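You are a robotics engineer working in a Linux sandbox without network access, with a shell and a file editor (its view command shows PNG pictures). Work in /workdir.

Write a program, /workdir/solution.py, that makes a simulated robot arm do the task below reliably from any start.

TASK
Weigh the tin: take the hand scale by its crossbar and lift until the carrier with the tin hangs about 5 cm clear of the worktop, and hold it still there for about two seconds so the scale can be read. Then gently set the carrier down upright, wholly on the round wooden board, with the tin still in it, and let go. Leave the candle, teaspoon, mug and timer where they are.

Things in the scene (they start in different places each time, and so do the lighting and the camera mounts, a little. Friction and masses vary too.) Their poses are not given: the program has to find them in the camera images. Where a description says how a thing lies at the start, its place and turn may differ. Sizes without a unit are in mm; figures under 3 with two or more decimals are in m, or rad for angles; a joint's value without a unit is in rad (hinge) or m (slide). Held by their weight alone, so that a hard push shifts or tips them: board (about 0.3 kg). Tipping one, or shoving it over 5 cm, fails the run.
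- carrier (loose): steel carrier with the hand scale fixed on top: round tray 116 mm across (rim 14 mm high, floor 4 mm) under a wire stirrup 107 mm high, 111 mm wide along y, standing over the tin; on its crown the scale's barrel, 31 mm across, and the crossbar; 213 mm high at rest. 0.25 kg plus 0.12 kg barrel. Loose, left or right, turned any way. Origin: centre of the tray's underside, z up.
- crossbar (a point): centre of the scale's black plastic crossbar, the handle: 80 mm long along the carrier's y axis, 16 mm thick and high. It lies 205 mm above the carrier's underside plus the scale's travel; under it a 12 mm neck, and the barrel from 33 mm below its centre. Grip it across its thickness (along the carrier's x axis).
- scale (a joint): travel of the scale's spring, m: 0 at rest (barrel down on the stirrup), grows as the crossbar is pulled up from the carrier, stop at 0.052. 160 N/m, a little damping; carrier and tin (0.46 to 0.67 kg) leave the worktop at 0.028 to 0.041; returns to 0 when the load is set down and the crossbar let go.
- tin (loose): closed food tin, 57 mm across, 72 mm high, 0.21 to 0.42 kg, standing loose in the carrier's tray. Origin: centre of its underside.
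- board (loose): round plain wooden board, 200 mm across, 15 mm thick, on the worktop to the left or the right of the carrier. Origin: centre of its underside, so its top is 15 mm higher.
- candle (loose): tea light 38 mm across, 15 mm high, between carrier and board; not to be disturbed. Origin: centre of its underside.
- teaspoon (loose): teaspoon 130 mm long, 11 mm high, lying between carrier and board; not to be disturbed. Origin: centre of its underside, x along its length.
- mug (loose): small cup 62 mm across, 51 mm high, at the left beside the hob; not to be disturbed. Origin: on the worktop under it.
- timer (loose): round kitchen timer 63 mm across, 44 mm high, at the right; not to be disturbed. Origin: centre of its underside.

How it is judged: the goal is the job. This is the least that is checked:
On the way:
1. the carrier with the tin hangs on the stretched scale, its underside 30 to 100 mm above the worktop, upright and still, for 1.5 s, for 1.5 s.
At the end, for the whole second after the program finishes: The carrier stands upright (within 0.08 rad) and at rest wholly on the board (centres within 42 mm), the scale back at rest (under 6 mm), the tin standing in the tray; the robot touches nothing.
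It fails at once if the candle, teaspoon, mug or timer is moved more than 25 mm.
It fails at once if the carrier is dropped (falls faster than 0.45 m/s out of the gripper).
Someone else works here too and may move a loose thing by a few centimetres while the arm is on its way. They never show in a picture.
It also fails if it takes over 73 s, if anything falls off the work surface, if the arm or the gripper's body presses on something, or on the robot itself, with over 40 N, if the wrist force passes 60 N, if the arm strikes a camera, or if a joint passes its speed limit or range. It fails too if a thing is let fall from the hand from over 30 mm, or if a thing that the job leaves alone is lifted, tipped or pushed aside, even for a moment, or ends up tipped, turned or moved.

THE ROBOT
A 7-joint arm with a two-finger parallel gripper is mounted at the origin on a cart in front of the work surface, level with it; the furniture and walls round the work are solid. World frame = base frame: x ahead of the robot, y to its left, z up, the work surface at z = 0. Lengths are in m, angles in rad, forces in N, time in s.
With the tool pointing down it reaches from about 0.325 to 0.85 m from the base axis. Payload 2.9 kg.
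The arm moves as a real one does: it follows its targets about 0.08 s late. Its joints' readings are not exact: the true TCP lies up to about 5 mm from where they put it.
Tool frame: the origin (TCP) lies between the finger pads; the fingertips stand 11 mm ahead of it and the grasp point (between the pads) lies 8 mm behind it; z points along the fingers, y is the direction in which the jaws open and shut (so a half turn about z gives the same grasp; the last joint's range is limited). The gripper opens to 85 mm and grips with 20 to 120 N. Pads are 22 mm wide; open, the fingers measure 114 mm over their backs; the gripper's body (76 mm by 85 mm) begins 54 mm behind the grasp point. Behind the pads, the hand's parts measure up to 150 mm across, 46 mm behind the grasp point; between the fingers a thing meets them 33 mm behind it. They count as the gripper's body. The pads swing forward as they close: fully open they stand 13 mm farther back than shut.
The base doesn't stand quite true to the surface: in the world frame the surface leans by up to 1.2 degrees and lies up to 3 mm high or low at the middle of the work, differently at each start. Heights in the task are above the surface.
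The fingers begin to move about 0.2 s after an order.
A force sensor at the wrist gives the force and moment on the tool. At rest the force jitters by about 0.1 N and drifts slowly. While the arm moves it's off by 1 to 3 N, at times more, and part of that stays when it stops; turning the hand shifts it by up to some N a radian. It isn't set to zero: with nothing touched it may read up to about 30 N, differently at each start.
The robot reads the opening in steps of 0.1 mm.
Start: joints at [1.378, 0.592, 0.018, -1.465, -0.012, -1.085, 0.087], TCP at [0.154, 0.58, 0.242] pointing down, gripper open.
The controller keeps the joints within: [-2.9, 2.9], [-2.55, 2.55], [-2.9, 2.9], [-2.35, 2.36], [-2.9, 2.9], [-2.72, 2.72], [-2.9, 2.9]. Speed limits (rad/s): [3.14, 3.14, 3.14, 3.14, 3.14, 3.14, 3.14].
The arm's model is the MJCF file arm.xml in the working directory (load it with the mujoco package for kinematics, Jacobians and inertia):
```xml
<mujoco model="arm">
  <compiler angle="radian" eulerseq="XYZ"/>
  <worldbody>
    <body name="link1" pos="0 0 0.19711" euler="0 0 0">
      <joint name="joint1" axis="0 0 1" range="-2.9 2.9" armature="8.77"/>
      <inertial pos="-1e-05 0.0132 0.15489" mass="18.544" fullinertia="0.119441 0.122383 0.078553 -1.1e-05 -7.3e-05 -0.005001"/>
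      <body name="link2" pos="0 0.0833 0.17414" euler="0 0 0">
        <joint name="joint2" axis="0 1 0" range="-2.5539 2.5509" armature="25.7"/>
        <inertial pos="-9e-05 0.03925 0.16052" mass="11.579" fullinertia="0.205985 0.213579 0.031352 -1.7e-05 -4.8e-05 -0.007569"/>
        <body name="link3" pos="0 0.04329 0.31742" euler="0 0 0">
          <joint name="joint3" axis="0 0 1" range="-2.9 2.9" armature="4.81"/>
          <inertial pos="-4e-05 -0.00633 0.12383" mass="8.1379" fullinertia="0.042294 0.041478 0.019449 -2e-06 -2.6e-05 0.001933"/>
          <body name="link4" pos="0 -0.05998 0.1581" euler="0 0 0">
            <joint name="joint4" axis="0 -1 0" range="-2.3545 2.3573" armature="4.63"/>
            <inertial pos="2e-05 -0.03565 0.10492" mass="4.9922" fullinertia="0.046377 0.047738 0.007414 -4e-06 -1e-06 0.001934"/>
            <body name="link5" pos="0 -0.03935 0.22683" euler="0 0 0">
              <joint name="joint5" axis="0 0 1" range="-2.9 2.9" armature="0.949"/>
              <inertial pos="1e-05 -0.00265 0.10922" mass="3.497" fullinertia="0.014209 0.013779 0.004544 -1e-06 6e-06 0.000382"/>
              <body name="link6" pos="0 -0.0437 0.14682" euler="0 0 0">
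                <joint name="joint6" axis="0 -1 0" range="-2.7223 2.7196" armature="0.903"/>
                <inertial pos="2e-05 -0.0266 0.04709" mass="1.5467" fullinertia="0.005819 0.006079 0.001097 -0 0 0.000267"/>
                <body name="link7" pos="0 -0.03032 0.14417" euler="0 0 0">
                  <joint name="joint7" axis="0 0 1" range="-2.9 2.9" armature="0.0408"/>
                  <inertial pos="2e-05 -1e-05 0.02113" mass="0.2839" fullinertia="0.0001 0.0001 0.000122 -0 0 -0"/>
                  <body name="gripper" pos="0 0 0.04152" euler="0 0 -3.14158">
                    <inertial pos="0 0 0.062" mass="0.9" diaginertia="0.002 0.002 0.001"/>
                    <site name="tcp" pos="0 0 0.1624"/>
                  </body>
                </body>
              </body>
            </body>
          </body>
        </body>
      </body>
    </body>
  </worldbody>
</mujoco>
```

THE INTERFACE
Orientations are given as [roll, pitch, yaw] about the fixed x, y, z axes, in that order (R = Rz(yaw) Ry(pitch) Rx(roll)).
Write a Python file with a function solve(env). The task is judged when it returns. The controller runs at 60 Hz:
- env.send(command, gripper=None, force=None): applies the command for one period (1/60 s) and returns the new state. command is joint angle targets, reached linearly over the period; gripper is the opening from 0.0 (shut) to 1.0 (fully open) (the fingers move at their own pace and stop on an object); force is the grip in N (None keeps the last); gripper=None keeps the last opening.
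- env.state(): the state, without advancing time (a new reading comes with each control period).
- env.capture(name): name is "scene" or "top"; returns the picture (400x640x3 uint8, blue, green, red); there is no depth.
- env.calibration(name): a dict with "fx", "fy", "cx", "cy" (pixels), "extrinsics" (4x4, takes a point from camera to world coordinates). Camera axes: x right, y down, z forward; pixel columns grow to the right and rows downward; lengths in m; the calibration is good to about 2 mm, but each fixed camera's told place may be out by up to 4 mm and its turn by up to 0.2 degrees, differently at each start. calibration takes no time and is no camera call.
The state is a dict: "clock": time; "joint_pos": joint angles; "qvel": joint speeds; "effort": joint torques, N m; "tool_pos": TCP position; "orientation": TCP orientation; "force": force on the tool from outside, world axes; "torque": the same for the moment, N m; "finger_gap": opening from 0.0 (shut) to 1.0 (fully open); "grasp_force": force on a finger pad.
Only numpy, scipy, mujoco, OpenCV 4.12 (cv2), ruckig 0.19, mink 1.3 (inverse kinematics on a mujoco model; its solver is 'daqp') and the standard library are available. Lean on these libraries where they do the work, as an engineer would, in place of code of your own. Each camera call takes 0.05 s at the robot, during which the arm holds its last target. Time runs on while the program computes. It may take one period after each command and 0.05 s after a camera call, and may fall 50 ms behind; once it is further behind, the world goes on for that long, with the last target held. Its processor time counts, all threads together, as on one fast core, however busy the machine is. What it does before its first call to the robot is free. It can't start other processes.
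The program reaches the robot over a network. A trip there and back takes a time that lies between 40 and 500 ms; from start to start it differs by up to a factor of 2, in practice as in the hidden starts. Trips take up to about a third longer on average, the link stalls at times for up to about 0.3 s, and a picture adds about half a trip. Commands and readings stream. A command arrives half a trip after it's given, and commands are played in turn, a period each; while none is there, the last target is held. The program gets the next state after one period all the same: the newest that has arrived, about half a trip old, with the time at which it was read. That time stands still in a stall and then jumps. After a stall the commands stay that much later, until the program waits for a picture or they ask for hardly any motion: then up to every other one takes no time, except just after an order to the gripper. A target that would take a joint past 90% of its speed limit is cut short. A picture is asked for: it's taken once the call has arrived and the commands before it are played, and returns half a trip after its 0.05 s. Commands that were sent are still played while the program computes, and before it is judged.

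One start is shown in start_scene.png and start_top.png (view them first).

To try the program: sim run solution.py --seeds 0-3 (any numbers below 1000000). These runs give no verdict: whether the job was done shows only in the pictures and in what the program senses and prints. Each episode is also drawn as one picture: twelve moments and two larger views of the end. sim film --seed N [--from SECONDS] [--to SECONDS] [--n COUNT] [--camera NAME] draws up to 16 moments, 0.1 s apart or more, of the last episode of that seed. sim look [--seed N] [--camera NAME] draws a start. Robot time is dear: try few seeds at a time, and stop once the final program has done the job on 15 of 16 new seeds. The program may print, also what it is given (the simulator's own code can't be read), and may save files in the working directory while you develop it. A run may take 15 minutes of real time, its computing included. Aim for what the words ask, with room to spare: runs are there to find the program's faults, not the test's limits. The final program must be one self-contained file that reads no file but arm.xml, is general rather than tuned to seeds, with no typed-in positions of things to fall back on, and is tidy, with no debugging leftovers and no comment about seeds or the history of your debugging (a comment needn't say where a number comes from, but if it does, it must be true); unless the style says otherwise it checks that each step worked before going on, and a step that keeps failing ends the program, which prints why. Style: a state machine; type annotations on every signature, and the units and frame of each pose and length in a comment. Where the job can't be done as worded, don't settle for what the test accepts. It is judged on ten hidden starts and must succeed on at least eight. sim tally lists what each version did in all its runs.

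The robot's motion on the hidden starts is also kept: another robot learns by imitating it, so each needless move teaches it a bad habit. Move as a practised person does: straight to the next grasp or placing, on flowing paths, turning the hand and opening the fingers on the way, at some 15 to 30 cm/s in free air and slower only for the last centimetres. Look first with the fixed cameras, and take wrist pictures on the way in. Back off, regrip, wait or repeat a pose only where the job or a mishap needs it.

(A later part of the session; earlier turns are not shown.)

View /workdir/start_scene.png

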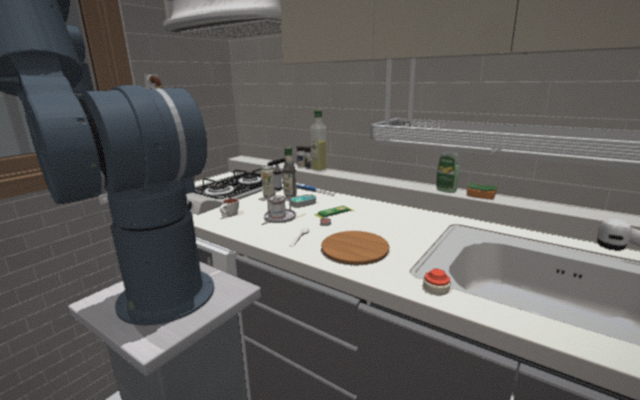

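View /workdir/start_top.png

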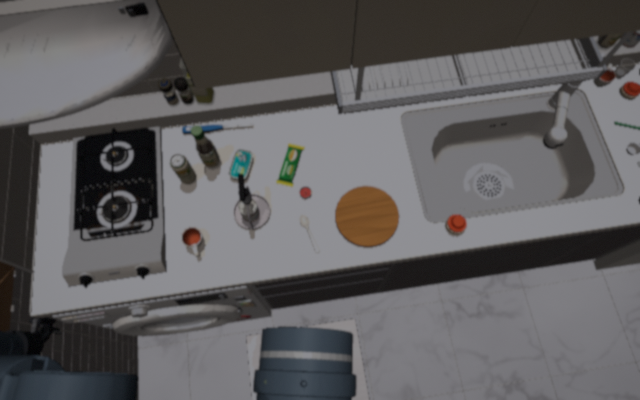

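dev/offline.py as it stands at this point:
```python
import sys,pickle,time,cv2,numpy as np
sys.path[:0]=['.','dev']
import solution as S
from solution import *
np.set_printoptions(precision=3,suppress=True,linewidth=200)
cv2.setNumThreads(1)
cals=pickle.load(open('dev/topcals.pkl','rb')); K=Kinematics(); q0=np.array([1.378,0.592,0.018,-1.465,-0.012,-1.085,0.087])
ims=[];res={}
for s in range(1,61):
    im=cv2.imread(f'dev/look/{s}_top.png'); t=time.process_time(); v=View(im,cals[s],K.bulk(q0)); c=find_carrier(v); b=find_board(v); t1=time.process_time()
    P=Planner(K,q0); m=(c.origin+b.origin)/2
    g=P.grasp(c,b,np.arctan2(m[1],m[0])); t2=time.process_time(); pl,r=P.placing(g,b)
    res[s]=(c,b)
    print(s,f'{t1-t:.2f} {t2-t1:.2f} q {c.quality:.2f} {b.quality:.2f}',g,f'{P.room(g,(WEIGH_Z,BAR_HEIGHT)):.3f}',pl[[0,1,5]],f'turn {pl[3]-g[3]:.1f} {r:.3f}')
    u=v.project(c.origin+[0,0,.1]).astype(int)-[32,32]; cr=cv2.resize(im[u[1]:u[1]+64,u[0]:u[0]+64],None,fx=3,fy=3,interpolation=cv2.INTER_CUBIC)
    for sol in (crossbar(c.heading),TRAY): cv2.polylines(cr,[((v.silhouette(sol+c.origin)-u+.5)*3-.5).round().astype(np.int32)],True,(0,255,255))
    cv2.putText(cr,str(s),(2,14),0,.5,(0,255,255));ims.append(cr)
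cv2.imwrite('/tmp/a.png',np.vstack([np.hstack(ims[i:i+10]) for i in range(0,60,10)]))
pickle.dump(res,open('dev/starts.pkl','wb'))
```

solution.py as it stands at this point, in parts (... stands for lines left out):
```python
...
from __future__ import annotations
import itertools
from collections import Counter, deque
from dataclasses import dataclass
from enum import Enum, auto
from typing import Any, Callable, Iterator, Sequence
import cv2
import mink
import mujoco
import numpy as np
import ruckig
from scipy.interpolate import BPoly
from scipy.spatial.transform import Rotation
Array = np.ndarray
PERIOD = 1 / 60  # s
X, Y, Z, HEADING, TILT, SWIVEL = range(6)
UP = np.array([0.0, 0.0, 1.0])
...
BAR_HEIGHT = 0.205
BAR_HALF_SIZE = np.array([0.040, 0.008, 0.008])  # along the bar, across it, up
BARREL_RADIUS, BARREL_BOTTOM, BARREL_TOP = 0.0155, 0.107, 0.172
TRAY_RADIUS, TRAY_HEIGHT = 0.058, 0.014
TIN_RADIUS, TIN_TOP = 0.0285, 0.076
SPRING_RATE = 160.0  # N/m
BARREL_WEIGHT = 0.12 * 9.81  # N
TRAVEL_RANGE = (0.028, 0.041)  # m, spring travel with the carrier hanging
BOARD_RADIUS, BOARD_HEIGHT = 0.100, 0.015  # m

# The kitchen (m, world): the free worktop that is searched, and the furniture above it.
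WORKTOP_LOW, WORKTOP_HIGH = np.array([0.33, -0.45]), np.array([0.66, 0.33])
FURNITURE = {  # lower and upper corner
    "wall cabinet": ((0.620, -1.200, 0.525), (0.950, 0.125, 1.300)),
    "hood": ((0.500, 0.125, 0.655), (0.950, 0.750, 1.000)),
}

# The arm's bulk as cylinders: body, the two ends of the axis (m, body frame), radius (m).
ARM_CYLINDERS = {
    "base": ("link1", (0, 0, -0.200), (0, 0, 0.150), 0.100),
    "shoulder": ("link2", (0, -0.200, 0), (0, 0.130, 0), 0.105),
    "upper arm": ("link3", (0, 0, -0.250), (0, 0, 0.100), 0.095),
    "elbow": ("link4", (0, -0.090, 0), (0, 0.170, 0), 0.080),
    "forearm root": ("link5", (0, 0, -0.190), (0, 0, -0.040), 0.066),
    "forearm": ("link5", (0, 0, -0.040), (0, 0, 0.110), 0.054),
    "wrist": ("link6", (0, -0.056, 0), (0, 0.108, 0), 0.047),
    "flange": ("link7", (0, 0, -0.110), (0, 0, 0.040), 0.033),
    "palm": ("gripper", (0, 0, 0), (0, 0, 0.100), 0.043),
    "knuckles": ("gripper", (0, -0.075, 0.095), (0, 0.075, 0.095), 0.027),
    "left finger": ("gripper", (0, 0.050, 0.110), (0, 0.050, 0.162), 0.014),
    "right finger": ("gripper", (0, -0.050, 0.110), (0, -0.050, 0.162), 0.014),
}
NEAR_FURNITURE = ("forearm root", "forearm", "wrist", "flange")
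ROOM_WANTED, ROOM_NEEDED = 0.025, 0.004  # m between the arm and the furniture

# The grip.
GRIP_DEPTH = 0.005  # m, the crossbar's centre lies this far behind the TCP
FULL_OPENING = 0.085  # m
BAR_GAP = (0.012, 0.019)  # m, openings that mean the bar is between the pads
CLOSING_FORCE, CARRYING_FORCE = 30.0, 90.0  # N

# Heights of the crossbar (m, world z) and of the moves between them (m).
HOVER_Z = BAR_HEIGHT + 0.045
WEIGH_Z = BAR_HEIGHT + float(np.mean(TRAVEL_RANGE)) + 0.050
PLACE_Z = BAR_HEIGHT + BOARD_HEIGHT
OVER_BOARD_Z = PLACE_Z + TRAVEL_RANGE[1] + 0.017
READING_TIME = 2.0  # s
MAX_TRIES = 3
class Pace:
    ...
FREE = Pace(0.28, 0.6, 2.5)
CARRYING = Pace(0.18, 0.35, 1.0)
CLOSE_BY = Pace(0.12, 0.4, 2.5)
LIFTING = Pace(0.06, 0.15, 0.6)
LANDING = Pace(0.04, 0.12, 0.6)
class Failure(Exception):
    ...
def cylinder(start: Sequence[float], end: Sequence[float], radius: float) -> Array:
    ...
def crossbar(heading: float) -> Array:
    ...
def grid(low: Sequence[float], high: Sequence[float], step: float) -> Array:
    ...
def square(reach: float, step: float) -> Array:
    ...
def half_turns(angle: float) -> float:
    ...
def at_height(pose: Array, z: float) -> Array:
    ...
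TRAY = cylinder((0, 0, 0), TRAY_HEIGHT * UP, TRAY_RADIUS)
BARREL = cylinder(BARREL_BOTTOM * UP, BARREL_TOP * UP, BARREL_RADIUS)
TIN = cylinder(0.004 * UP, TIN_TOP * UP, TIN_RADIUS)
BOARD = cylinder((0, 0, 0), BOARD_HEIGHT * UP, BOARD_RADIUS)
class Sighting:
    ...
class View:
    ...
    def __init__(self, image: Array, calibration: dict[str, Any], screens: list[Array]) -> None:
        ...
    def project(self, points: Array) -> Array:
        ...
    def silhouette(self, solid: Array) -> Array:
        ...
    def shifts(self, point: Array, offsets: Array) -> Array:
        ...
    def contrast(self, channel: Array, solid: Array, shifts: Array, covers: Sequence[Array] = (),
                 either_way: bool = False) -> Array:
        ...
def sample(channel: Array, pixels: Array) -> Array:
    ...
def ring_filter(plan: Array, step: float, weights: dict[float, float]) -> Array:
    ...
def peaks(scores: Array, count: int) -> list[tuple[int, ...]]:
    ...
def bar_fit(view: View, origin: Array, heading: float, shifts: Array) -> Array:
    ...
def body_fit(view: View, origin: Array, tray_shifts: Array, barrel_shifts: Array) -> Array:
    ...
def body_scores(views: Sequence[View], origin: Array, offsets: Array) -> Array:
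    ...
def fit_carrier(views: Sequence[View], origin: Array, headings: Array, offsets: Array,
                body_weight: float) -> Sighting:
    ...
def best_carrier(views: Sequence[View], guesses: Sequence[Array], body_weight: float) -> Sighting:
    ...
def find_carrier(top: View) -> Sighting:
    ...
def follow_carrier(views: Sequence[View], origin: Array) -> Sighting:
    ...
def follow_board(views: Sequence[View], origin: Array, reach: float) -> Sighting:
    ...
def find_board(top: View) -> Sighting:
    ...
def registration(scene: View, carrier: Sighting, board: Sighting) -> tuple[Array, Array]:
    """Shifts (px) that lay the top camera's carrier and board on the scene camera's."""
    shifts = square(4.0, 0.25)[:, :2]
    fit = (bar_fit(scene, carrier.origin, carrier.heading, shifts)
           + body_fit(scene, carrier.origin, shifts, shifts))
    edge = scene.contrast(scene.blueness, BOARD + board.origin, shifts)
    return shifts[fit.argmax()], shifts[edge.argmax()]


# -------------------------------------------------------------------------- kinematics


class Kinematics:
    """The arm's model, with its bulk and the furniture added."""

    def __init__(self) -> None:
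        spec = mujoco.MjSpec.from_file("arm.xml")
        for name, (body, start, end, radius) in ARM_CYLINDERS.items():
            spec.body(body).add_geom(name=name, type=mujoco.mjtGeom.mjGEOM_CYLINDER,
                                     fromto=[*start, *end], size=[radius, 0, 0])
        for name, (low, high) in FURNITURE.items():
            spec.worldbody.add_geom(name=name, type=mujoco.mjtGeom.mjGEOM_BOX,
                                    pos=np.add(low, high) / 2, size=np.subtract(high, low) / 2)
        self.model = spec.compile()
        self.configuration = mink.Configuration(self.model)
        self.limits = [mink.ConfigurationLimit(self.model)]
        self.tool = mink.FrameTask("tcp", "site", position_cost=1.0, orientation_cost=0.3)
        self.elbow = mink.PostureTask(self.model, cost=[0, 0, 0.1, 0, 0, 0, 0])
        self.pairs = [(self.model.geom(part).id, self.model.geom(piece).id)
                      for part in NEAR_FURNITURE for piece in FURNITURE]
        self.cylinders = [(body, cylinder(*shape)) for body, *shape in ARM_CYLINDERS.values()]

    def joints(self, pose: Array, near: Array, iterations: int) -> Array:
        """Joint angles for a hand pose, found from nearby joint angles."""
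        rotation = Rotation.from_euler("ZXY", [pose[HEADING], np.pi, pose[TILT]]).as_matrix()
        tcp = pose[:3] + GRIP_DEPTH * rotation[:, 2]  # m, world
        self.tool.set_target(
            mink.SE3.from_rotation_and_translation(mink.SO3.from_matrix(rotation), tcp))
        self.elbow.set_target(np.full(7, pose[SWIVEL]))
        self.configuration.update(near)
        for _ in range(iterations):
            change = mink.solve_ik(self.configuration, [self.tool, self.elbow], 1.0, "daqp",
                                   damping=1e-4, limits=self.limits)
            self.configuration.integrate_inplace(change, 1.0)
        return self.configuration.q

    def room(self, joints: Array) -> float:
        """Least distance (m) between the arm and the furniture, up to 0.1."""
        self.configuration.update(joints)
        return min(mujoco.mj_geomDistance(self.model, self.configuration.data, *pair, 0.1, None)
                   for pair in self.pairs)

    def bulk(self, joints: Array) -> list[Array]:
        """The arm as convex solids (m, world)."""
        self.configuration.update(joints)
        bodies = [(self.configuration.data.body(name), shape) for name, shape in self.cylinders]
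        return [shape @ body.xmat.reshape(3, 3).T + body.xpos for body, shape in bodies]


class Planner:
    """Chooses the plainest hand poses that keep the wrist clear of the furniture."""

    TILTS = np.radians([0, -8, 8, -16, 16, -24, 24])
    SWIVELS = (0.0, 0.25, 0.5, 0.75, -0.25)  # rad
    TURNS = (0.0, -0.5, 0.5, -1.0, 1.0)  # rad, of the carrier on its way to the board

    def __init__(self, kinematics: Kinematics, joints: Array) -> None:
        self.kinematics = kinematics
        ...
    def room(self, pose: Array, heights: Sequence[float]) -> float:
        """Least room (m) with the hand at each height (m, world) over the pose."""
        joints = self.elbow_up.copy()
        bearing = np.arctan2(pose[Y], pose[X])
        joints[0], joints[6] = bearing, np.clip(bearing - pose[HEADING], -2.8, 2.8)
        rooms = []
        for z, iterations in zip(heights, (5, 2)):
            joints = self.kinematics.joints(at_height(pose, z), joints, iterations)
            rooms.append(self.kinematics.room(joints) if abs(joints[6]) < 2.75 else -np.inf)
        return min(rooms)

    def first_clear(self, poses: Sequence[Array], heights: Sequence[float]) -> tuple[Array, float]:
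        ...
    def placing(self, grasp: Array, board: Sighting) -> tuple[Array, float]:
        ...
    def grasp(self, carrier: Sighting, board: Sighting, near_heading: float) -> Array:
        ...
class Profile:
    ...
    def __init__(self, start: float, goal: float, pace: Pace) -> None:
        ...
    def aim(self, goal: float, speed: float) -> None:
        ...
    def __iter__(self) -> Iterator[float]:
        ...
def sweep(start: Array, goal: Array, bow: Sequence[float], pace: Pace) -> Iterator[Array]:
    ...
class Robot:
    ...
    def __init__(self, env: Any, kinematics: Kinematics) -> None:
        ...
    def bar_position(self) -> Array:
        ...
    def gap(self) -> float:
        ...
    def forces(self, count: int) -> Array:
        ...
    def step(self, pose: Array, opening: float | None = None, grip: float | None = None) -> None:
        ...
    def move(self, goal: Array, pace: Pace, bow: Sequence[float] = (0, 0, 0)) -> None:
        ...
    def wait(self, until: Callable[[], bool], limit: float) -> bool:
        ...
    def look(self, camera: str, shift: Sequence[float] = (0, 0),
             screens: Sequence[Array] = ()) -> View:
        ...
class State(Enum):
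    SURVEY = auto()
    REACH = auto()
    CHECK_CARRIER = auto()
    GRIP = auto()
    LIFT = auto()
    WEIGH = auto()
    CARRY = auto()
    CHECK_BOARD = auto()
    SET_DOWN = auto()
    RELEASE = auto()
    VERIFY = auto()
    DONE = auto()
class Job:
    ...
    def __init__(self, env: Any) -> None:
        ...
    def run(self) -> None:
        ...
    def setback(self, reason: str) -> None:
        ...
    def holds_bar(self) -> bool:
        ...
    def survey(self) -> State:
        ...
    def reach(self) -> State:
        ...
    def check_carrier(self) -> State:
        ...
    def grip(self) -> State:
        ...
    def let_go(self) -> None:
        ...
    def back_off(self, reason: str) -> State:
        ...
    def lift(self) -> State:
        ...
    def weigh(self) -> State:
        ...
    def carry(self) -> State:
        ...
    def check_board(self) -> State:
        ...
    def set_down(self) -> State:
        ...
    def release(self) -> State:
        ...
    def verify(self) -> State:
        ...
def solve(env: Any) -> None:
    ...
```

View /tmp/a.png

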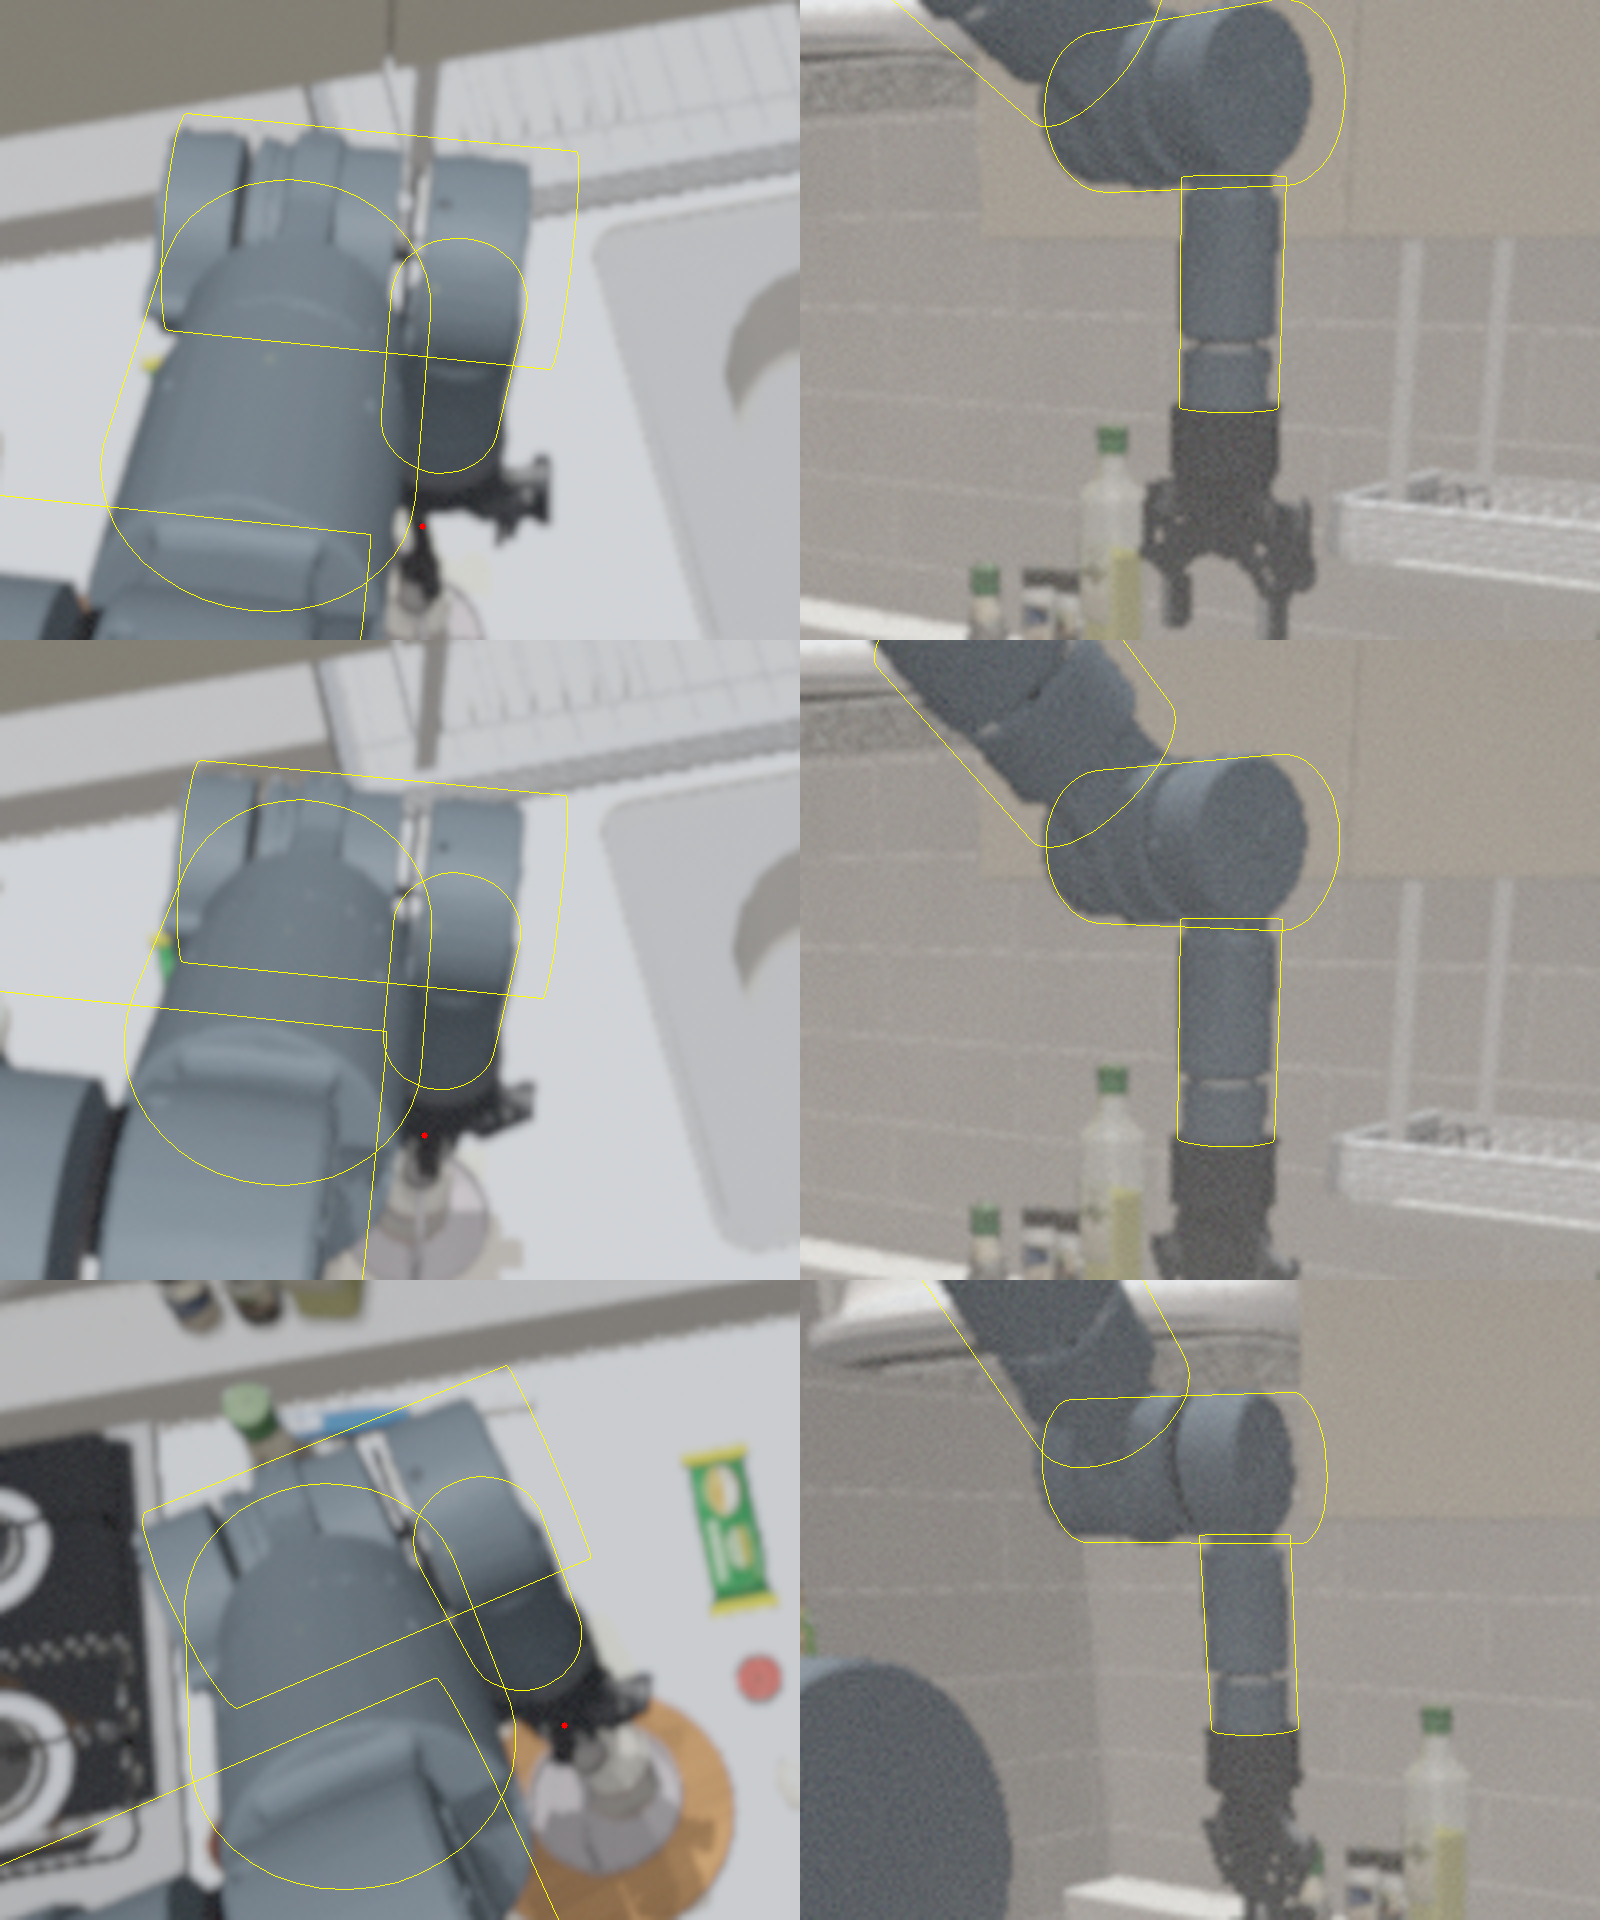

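```bash
cd /workdir; python - <<'E'
s=open('solution.py').read()
s=s.replace('''FURNITURE = {  # lower and upper corner
    "wall cabinet": ((0.620, -1.200, 0.525), (0.950, 0.125, 1.300)),
    "hood": ((0.500, 0.125, 0.655), (0.950, 0.750, 1.000)),
}''','''FURNITURE = {  # shape, centre, half sizes (a cylinder's are its radius and half its height)
    "wall cabinet": (mujoco.mjtGeom.mjGEOM_BOX, (0.820, -0.475, 0.925), (0.200, 0.600, 0.400)),
    "hood": (mujoco.mjtGeom.mjGEOM_CYLINDER, (0.780, 0.410, 0.855), (0.290, 0.200, 0)),
}''')
s=s.replace('''        for name, (low, high) in FURNITURE.items():
            spec.worldbody.add_geom(name=name, type=mujoco.mjtGeom.mjGEOM_BOX,
                                    pos=np.add(low, high) / 2, size=np.subtract(high, low) / 2)
''','''        for name, (shape, centre, size) in FURNITURE.items():
            spec.worldbody.add_geom(name=name, type=shape, pos=centre, size=size)
''')
s=s.replace("[0, -8, 8, -16, 16, -24, 24]","[0, 8, 16, -8, 24, -16, -24]")
open('solution.py','w').write(s)
E
python dev/offline.py
cat > dev/paths.py <<'E'
import sys,pickle,time,numpy as np
sys.path[:0]=['.','dev']
from solution import *
np.set_printoptions(precision=3,suppress=True,linewidth=200)
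res=pickle.load(open('dev/starts.pkl','rb')); q0=np.array([1.378,0.592,0.018,-1.465,-0.012,-1.085,0.087])
K=Kinematics(); rng=np.random.default_rng(0)
class Env:
    def __init__(s): s.q=[q0]
    def state(s): return dict(clock=len(s.q)/60,joint_pos=q0,tool_pos=np.array([.154,.58,.242]),orientation=np.array([np.pi,0,1.312]),force=np.zeros(3),finger_gap=.18,grasp_force=40)
    def send(s,q,g,f): s.q.append(q); return s.state()
bad=0;N=0
for rep in range(int(sys.argv[1])):
  for s,(c,b) in res.items():
    if rep:
        a=rng.uniform(0,6.28); c=Sighting(c.origin+rng.uniform(0,.04)*np.array([np.cos(a),np.sin(a),0]),rng.uniform(0,3.14),1)
    e=Env(); J=Job(e); J.carrier,J.board=c,b; m=(c.origin+b.origin)/2; N+=1
    try: J.grasp=J.planner.grasp(c,b,np.arctan2(m[1],m[0]))
    except Failure: print('FAIL',s,c); bad+=1; continue
    J.reach(); n1=len(e.q); J.robot.move(J.grasp,CLOSE_BY); J.robot.move(at_height(J.grasp,WEIGH_Z),LIFTING); n2=len(e.q)
    J.placing=J.planner.placing(J.grasp,b)[0]; J.carry(); n3=len(e.q); J.robot.move(J.placing,CLOSE_BY)
    Q=np.array(e.q); r=np.array([K.room(q) for q in Q[::4]]); rr=[r[a//4:b_//4].min() for a,b_ in((0,n1),(n1,n2),(n2,len(Q)))]
    vm=np.abs(np.diff(Q[2:],axis=0)).max()*60; marg=(np.array([2.9,2.55,2.9,2.35,2.9,2.72,2.9])-np.abs(Q).max(0))
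    if min(rr)<.02 or vm>1.6 or marg.min()<.15: print(s,J.grasp,J.placing[[0,1,3,5]],np.array(rr),f'v {vm:.2f} lim {marg.min():.2f} j{marg.argmin()+1} T {n1/60:.1f} {(n3-n2)/60:.1f}')
print(bad,N)
E
python dev/paths.py 4
```

View /tmp/a.png

```text
1 0.21 0.02 q 0.66 0.42 [0.552 0.03  0.205 1.318 0.14  0.   ] 0.026 [ 0.481 -0.204  0.   ] turn 0.0 0.025
2 0.16 0.01 q 0.68 0.48 [ 0.441 -0.244  0.205 -1.344  0.     0.   ] 0.080 [0.467 0.164 0.   ] turn 0.0 0.025
3 0.14 0.01 q 0.64 0.40 [ 0.47   0.127  0.205 -0.375  0.     0.   ] 0.056 [ 0.497 -0.298  0.25 ] turn 0.0 0.025
4 0.12 0.01 q 0.74 0.45 [ 0.466 -0.202  0.205 -0.175  0.     0.   ] 0.066 [0.463 0.064 0.   ] turn 0.0 0.025
5 0.12 0.01 q 0.76 0.47 [0.437 0.2   0.205 0.175 0.    0.   ] 0.067 [ 0.486 -0.277  0.   ] turn 0.0 0.025
6 0.12 0.01 q 0.52 0.40 [ 0.46  -0.297  0.205  0.471  0.     0.   ] 0.054 [0.503 0.162 0.25 ] turn 0.0 0.025
7 0.12 0.00 q 0.64 0.43 [ 0.435  0.1    0.205 -0.995  0.     0.   ] 0.094 [ 0.456 -0.282  0.   ] turn 0.0 0.025
8 0.11 0.06 q 0.60 0.47 [ 0.52  -0.219  0.205  1.169  0.14   0.25 ] 0.026 [0.496 0.238 0.25 ] turn 0.0 0.025
9 0.11 0.01 q 0.63 0.48 [ 0.516  0.152  0.205 -0.445  0.     0.5  ] 0.027 [ 0.417 -0.307  0.5  ] turn 0.0 0.025
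10 0.11 0.01 q 0.55 0.37 [ 0.505 -0.223  0.205  1.222  0.     0.   ] 0.026 [0.472 0.064 0.   ] turn 0.0 0.025
11 0.11 0.01 q 0.75 0.44 [ 0.411 -0.133  0.205 -0.297  0.     0.   ] 0.100 [0.442 0.054 0.   ] turn 0.0 0.025
12 0.11 0.01 q 0.76 0.43 [0.492 0.025 0.205 0.497 0.    0.   ] 0.068 [ 0.492 -0.286  0.   ] turn 0.0 0.025
13 0.11 0.01 q 0.54 0.38 [0.541 0.088 0.205 1.318 0.    0.75 ] 0.025 [ 0.472 -0.229  0.75 ] turn 0.0 0.025
14 0.10 0.01 q 0.79 0.41 [ 0.446  0.15   0.205 -0.096  0.     0.   ] 0.076 [ 0.426 -0.273  0.   ] turn 0.0 0.025
15 0.10 0.00 q 0.50 0.41 [ 0.422 -0.31   0.205  0.846  0.     0.   ] 0.086 [0.435 0.014 0.   ] turn 0.0 0.025
16 0.09 0.02 q 0.69 0.50 [0.569 0.125 0.205 0.995 0.279 0.   ] 0.029 [ 0.417 -0.198  0.   ] turn 0.0 0.025
17 0.10 0.01 q 0.58 0.36 [ 0.376 -0.248  0.205 -1.571  0.     0.   ] 0.100 [0.522 0.085 0.25 ] turn 0.0 0.025
18 0.08 0.00 q 0.67 0.41 [ 0.474  0.202  0.205 -0.55   0.     0.   ] 0.034 [ 0.476 -0.215  0.   ] turn 0.0 0.025
19 0.09 0.00 q 0.63 0.43 [0.485 0.125 0.205 0.524 0.    0.   ] 0.041 [ 0.437 -0.244  0.   ] turn 0.0 0.025
20 0.08 0.00 q 0.74 0.39 [0.478 0.16  0.205 0.253 0.    0.   ] 0.043 [ 0.428 -0.28   0.   ] turn 0.0 0.025
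21 0.10 0.01 q 0.66 0.38 [ 0.435 -0.29   0.205 -0.969  0.     0.   ] 0.078 [0.499 0.088 0.   ] turn 0.0 0.025
22 0.10 0.01 q 0.71 0.48 [ 0.42  -0.021  0.205 -0.227  0.     0.   ] 0.100 [ 0.442 -0.286  0.   ] turn 0.0 0.025
23 0.08 0.01 q 0.84 0.43 [ 0.521 -0.328  0.205 -0.602  0.     0.75 ] 0.029 [0.447 0.159 0.75 ] turn 0.0 0.025
24 0.11 0.01 q 0.57 0.46 [ 0.492  0.018  0.205 -0.75   0.     0.   ] 0.071 [ 0.459 -0.333  0.   ] turn 0.0 0.025
25 0.11 0.01 q 0.53 0.37 [ 0.471 -0.279  0.205  1.3    0.     0.   ] 0.047 [0.509 0.012 0.   ] turn 0.0 0.025
26 0.11 0.01 q 0.70 0.37 [ 0.508 -0.267  0.205 -0.175  0.     0.25 ] 0.027 [0.503 0.018 0.25 ] turn 0.0 0.025
27 0.10 0.01 q 0.76 0.45 [ 0.422  0.127  0.205 -0.253  0.     0.   ] 0.100 [ 0.509 -0.216  0.25 ] turn 0.0 0.025
28 0.12 0.01 q 0.63 0.43 [ 0.379 -0.297  0.205 -1.466  0.     0.   ] 0.100 [0.521 0.059 0.   ] turn 0.0 0.025
29 0.12 0.01 q 0.61 0.41 [ 0.39  -0.253  0.205  1.1    0.     0.   ] 0.100 [0.489 0.077 0.   ] turn 0.0 0.025
30 0.12 0.01 q 0.72 0.40 [ 0.421 -0.278  0.205  0.079  0.     0.   ] 0.092 [0.503 0.112 0.   ] turn 0.0 0.025
31 0.11 0.01 q 0.60 0.45 [ 0.521  0.121  0.205 -0.628  0.     0.5  ] 0.032 [ 0.494 -0.292  0.5  ] turn 0.0 0.025
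32 0.12 0.01 q 0.67 0.47 [0.431 0.224 0.205 1.449 0.    0.   ] 0.059 [ 0.432 -0.104  0.   ] turn 0.0 0.025
33 0.13 0.08 q 0.62 0.46 [ 0.526  0.172  0.205 -1.318 -0.14   0.75 ] 0.016 [ 0.507 -0.216  0.75 ] turn 0.0 0.025
34 0.12 0.07 q 0.57 0.40 [ 0.468 -0.135  0.205  0.471  0.14   0.   ] 0.100 [0.523 0.197 0.   ] turn 0.0 0.025
35 0.12 0.01 q 0.53 0.37 [ 0.483  0.174  0.205 -1.248  0.     0.   ] 0.035 [ 0.427 -0.238  0.   ] turn 0.0 0.025
36 0.11 0.01 q 0.59 0.42 [ 0.393 -0.203  0.205 -1.1    0.     0.   ] 0.100 [0.482 0.15  0.   ] turn 0.0 0.025
37 0.11 0.00 q 0.76 0.45 [ 0.43   0.13   0.205 -0.227  0.     0.   ] 0.096 [ 0.47  -0.276  0.   ] turn 0.0 0.025
38 0.11 0.01 q 0.64 0.43 [ 0.467 -0.28   0.205 -1.021  0.     0.   ] 0.050 [0.505 0.134 0.25 ] turn 0.0 0.025
39 0.11 0.01 q 0.71 0.46 [ 0.443  0.166  0.205 -0.148  0.     0.   ] 0.075 [ 0.416 -0.201  0.   ] turn 0.0 0.025
40 0.10 0.00 q 0.54 0.37 [ 0.524  0.034  0.205 -1.169  0.     0.   ] 0.040 [ 0.487 -0.198  0.   ] turn 0.0 0.025
41 0.12 0.01 q 0.54 0.39 [ 0.535 -0.195  0.205  0.672  0.     0.5  ] 0.029 [0.455 0.06  0.5  ] turn 0.0 0.025
42 0.11 0.01 q 0.51 0.40 [ 0.496 -0.172  0.205  0.724  0.     0.   ] 0.045 [0.427 0.141 0.   ] turn 0.0 0.025
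43 0.11 0.01 q 0.75 0.48 [ 0.422 -0.292  0.205  0.     0.     0.   ] 0.089 [0.448 0.045 0.   ] turn 0.0 0.025
44 0.10 0.00 q 0.64 0.43 [ 0.426 -0.323  0.205  0.672  0.     0.   ] 0.081 [0.435 0.137 0.   ] turn 0.0 0.025
45 0.10 0.01 q 0.82 0.44 [ 0.538 -0.244  0.205 -0.593  0.     0.75 ] 0.029 [0.47  0.082 0.75 ] turn 0.0 0.025
46 0.12 0.01 q 0.65 0.44 [ 0.384 -0.352  0.205 -1.475  0.     0.   ] 0.100 [0.512 0.129 0.25 ] turn 0.0 0.025
47 0.12 0.01 q 0.63 0.43 [ 0.483 -0.251  0.205  1.126  0.     0.   ] 0.041 [0.492 0.062 0.   ] turn 0.0 0.025
48 0.11 0.01 q 0.68 0.49 [ 0.462 -0.321  0.205 -1.274  0.     0.   ] 0.048 [0.487 0.095 0.   ] turn 0.0 0.025
49 0.12 0.01 q 0.68 0.40 [ 0.47  -0.227  0.205 -0.497  0.     0.   ] 0.057 [0.472 0.09  0.   ] turn 0.0 0.025
50 0.12 0.01 q 0.63 0.43 [ 0.515 -0.149  0.205  0.794  0.     0.   ] 0.032 [0.461 0.165 0.   ] turn 0.0 0.025
51 0.11 0.01 q 0.62 0.45 [ 0.433 -0.01   0.205 -1.222  0.     0.   ] 0.100 [ 0.464 -0.335  0.   ] turn 0.0 0.025
52 0.11 0.01 q 0.63 0.43 [ 0.48   0.084  0.205 -0.995  0.     0.   ] 0.055 [ 0.455 -0.233  0.   ] turn 0.0 0.025
53 0.11 0.01 q 0.69 0.45 [ 0.402  0.16   0.205 -0.576  0.     0.   ] 0.100 [ 0.492 -0.183  0.   ] turn 0.0 0.025
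54 0.11 0.01 q 0.52 0.38 [ 0.44   0.217  0.205 -0.253  0.     0.   ] 0.056 [ 0.466 -0.213  0.   ] turn 0.0 0.025
55 0.13 0.04 q 0.67 0.43 [ 0.55   0.15   0.205 -0.672  0.279  0.   ] 0.032 [ 0.511 -0.161  0.   ] turn 0.0 0.025
56 0.12 0.01 q 0.69 0.43 [ 0.471 -0.225  0.205  0.445  0.     0.   ] 0.057 [0.476 0.096 0.   ] turn 0.0 0.025
57 0.12 0.01 q 0.67 0.43 [ 0.439 -0.273  0.205  0.471  0.     0.   ] 0.077 [0.452 0.059 0.   ] turn 0.0 0.025
58 0.12 0.04 q 0.52 0.37 [ 0.519  0.193  0.205 -1.545 -0.14   0.75 ] 0.026 [ 0.483 -0.271  0.75 ] turn 0.0 0.025
59 0.10 0.01 q 0.62 0.43 [0.491 0.103 0.205 0.079 0.    0.   ] 0.040 [ 0.428 -0.197  0.   ] turn 0.0 0.025
60 0.13 0.01 q 0.54 0.38 [ 0.478 -0.041  0.205 -1.248  0.     0.   ] 0.095 [ 0.496 -0.302  0.25 ] turn 0.0 0.025
1 [0.552 0.03  0.205 1.318 0.14  0.   ] [ 0.481 -0.204  1.318  0.   ] [0.029 0.    0.032] v 0.73 lim 0.46 j4 T 3.2 2.2
16 [0.569 0.125 0.205 0.995 0.279 0.   ] [ 0.417 -0.198  0.995  0.   ] [0.039 0.    0.029] v 0.63 lim 0.49 j4 T 3.0 2.9
33 [ 0.526  0.172  0.205 -1.318 -0.14   0.75 ] [ 0.507 -0.216 -1.318  0.75 ] [0.029 0.016 0.016] v 0.88 lim 0.44 j4 T 3.0 3.0
40 [ 0.524  0.034  0.205 -1.169  0.     0.   ] [ 0.487 -0.198 -1.169  0.   ] [0.046 0.    0.04 ] v 0.61 lim 0.47 j4 T 3.2 2.2
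55 [ 0.55   0.15   0.205 -0.672  0.279  0.   ] [ 0.511 -0.161 -0.672  0.   ] [0.054 0.    0.032] v 0.65 lim 0.33 j4 T 3.0 2.6
56 [ 0.471 -0.225  0.205  0.445  0.     0.   ] [0.476 0.096 0.445 0.   ] [0.057 0.057 0.   ] v 0.65 lim 0.39 j4 T 3.9 2.7
FAIL 16 Sighting(origin=array([0.576, 0.119, 0.   ]), heading=1.9568076343141734, quality=1)
28 [ 0.358 -0.297  0.205 -0.674  0.     0.   ] [ 0.521  0.059 -0.674  0.   ] [0.1 0.1 0. ] v 0.69 lim 0.32 j4 T 4.2 3.0
58 [ 0.533  0.212  0.205 -0.955  0.419  0.75 ] [ 0.483 -0.271 -0.955  0.75 ] [0.052 0.024 0.   ] v 1.12 lim -0.00 j4 T 2.9 3.6
1 [ 0.562  0.009  0.205 -1.645 -0.279  0.5  ] [ 0.481 -0.204 -1.645  0.5  ] [0.016 0.016 0.017] v 0.78 lim 0.51 j4 T 3.5 2.1
12 [0.52  0.008 0.205 0.562 0.    0.   ] [ 0.492 -0.286  0.562  0.   ] [0.051 0.    0.026] v 0.62 lim 0.44 j4 T 3.2 2.5
16 [ 0.58   0.124  0.205 -0.533  0.279  0.   ] [ 0.417 -0.198 -0.533  0.   ] [0.06  0.039 0.039] v 0.55 lim 0.15 j4 T 3.1 2.9
20 [0.497 0.144 0.205 1.119 0.    0.   ] [ 0.428 -0.28   1.119  0.   ] [0.047 0.    0.027] v 0.58 lim 0.54 j4 T 2.7 3.3
47 [ 0.453 -0.236  0.205  0.255  0.     0.   ] [0.492 0.062 0.255 0.   ] [0.071 0.071 0.   ] v 0.66 lim 0.39 j4 T 3.9 2.5
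55 [0.55  0.15  0.205 1.362 0.279 0.5  ] [ 0.511 -0.161  1.362  0.5  ] [0.037 0.    0.027] v 0.83 lim 0.41 j4 T 2.9 2.6
59 [0.496 0.11  0.205 1.357 0.    0.   ] [ 0.428 -0.197  1.357  0.   ] [0.053 0.034 0.   ] v 0.63 lim 0.47 j4 T 2.8 2.6
1 240
```

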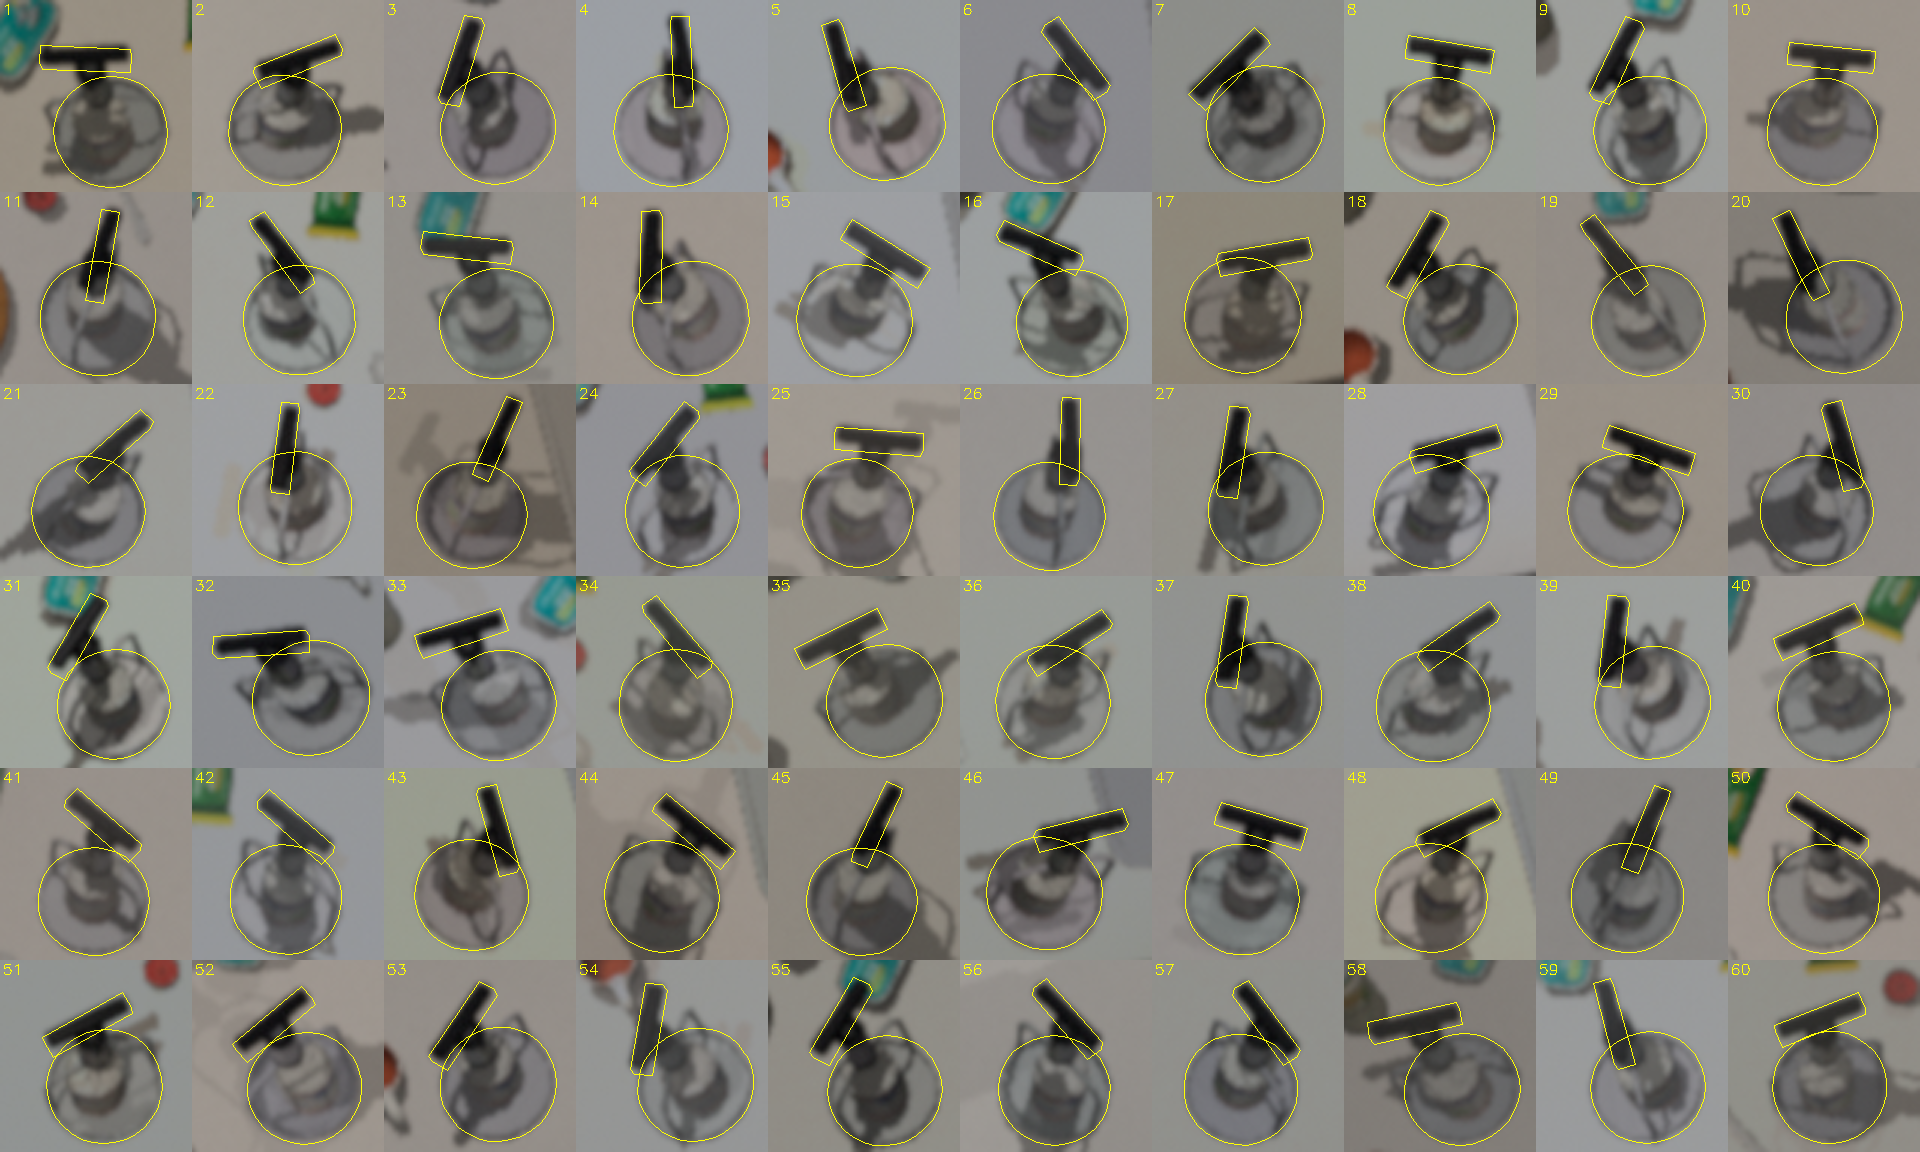

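```bash
cd /workdir; python - <<'E'
import sys; sys.path[:0]=['.']
from solution import *
print(mujoco.__version__)
K=Kinematics(); q0=np.array([0.1,0.592,0.018,-1.465,-0.012,-1.085,0.087]); print(K.model.opt.ccd_iterations,K.model.opt.ccd_tolerance)
rng=np.random.default_rng(0)
Q=[K.joints(np.r_[rng.uniform(.42,.5),rng.uniform(-.2,.1),rng.uniform(.2,.29),0,0,0],q0,6) for _ in range(3000)]
for it,tol in((35,1e-6),(200,1e-6),(50,1e-4),(50,1e-5),(50,1e-3)):
    K.model.opt.ccd_iterations=it;K.model.opt.ccd_tolerance=tol
    r=np.array([K.room(q) for q in Q]);print(it,tol,(r<.005).sum(),r.mean())
E
```

```text
3.10.0
35 1e-06
35 1e-06 0 0.08739848483962574
200 1e-06 0 0.08739848483962574
50 0.0001 0 0.08739848777881797
50 1e-05 0 0.08739848492308486
50 0.001 0 0.08739887638104495
```

```bash
cd /workdir; python - <<'E'
import sys; sys.path[:0]=['.']
from solution import *
K=Kinematics(); q=np.array([0.1,0.592,0.018,-1.465,-0.012,-1.085,0.087])
Q=[]
for p in ([.524,.034,0,-1.169,0,0],[.552,.03,0,1.318,.14,0],[.476,.096,0,.445,0,0],[.55,.15,0,-.672,.279,0]):
  for z in np.linspace(.2,.29,1500): q=K.joints(at_height(np.array(p),z),q,6 if z==.2 else 1);Q.append(q)
for it,tol in((35,1e-6),(200,1e-6),(50,1e-5),(50,1e-4),(50,1e-3)):
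    K.model.opt.ccd_iterations=it;K.model.opt.ccd_tolerance=tol
    r=np.array([K.room(q) for q in Q]);print(it,tol,(r<.005).sum(),r.mean())
E
```

```text
35 1e-06 27 0.05154394235442587
200 1e-06 27 0.051543942354723184
50 1e-05 0 0.05172885094467696
50 0.0001 0 0.05172887085172023
50 0.001 0 0.051731822038845035
```

```bash
cd /workdir; python - <<'E'
s=open('solution.py').read()
s=s.replace('''        self.model = spec.compile()
''','''        spec.option.ccd_tolerance = 1e-4  # m; a finer one can give false zero distances
        self.model = spec.compile()
''')
s=s.replace('''            rooms.append(self.kinematics.room(joints) if abs(joints[6]) < 2.75 else -np.inf)
        return min(rooms)''','''            if np.any(np.abs(joints) > self.kinematics.model.jnt_range[:, 1] - JOINT_MARGIN):
                return -np.inf
            rooms.append(self.kinematics.room(joints))
        return min(rooms)''')
s=s.replace('''ROOM_WANTED, ROOM_NEEDED = 0.025, 0.004  # m between the arm and the furniture
''','''ROOM_WANTED, ROOM_NEEDED = 0.025, 0.004  # m between the arm and the furniture
JOINT_MARGIN = 0.15  # rad between a planned pose and the joints' limits
''')
open('solution.py','w').write(s)
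E
python dev/paths.py 3
cat > dev/wrap.py <<'E'

import pickle as _pk, sys as _sys
_solve=solve
class _Env:
    def __init__(s,env): s.e=env; s.log=[]; s.pics=[]; s.job=None
    def tag(s):
        f=_sys._getframe()
        while f:
            if f.f_back and f.f_back.f_code.co_name=='run': s.job=f.f_back.f_locals['self']; return f.f_code.co_name
            f=f.f_back
    def state(s): return s.e.state()
    def calibration(s,n): return s.e.calibration(n)
    def capture(s,n):
        im=s.e.capture(n); t=s.tag(); j=s.job
        s.pics.append(dict(name=t,cam=n,im=im,s=s.e.state(),q=j.robot.joints.copy(),pose=j.robot.pose.copy(),vars={k:(v.__dict__ if isinstance(v,Sighting) else v) for k,v in j.__dict__.items() if k not in('robot','planner')})); return im
    def send(s,q,g=None,f=None):
        r=s.e.send(q,g,f); t=s.tag(); s.log.append(dict(r,cmd=q,tag=t,p=s.job.robot.pose.copy())); return r
def solve(env):
    e=_Env(env); cals={c:env.calibration(c) for c in('top','scene')}
    try: _solve(e)
    finally:
        n='dev/cap/run_%d.pkl'%(abs(cals['top']['extrinsics'][1,3])*1e6); print(n, np.round(getattr(e.job,'grasp',0),3))
        _pk.dump(dict(log=e.log,pics=e.pics,cals=cals),open(n,'wb'))
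E
cat solution.py dev/wrap.py > dev/logged.py; sim run dev/logged.py --seeds 1-3
```

```text
33 [ 0.526  0.172  0.205 -1.318 -0.14   0.75 ] [ 0.507 -0.216 -1.318  0.75 ] [0.029 0.016 0.016] v 0.88 lim 0.44 j4 T 3.0 3.0
FAIL 16 Sighting(origin=array([0.576, 0.119, 0.   ]), heading=1.9568076343141734, quality=1)
1 180
seed 1: ran (19.19 s, 0.17 s of it while the program computed)
  peaks (forces smoothed over 0.04 s; joint_speed as a share of its limit): {'wrist_N': 10.52, 'joint_speed': 0.23}
  printed:
    The scale carries 6.6 N.
    Done: the carrier stands 8 mm from the board's centre.
    dev/cap/run_40433.pkl [0.552 0.03  0.205 1.318 0.14  0.   ]
seed 2: ran (19.99 s, 0.19 s of it while the program computed)
  peaks (forces smoothed over 0.04 s; joint_speed as a share of its limit): {'wrist_N': 7.37, 'joint_speed': 0.23}
  printed:
    The carrier is 1 mm from where it was.
    The scale carries 4.7 N.
    Done: the carrier stands 5 mm from the board's centre.
    dev/cap/run_67860.pkl [ 0.441 -0.245  0.205 -1.693  0.     0.   ]
seed 3: ran (20.68 s, 0.21 s of it while the program computed)
  peaks (forces smoothed over 0.04 s; joint_speed as a share of its limit): {'wrist_N': 10.13, 'joint_speed': 0.19}; upsets: ['board was moved 25 mm at 13.1 s']
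  printed:
    The carrier is 3 mm from where it was.
    The scale carries 6.2 N.
    The board is 23 mm from where it was.
    Done: the carrier stands 8 mm from the board's centre.
    dev/cap/run_57033.pkl [ 0.472  0.129  0.205 -0.105  0.     0.   ]
seed 1 drawn, picture: /workdir/pics/film_8_1.png
seed 2 drawn, picture: /workdir/pics/film_8_2.png
seed 3 drawn, picture: /workdir/pics/film_8_3.png
3 run
```

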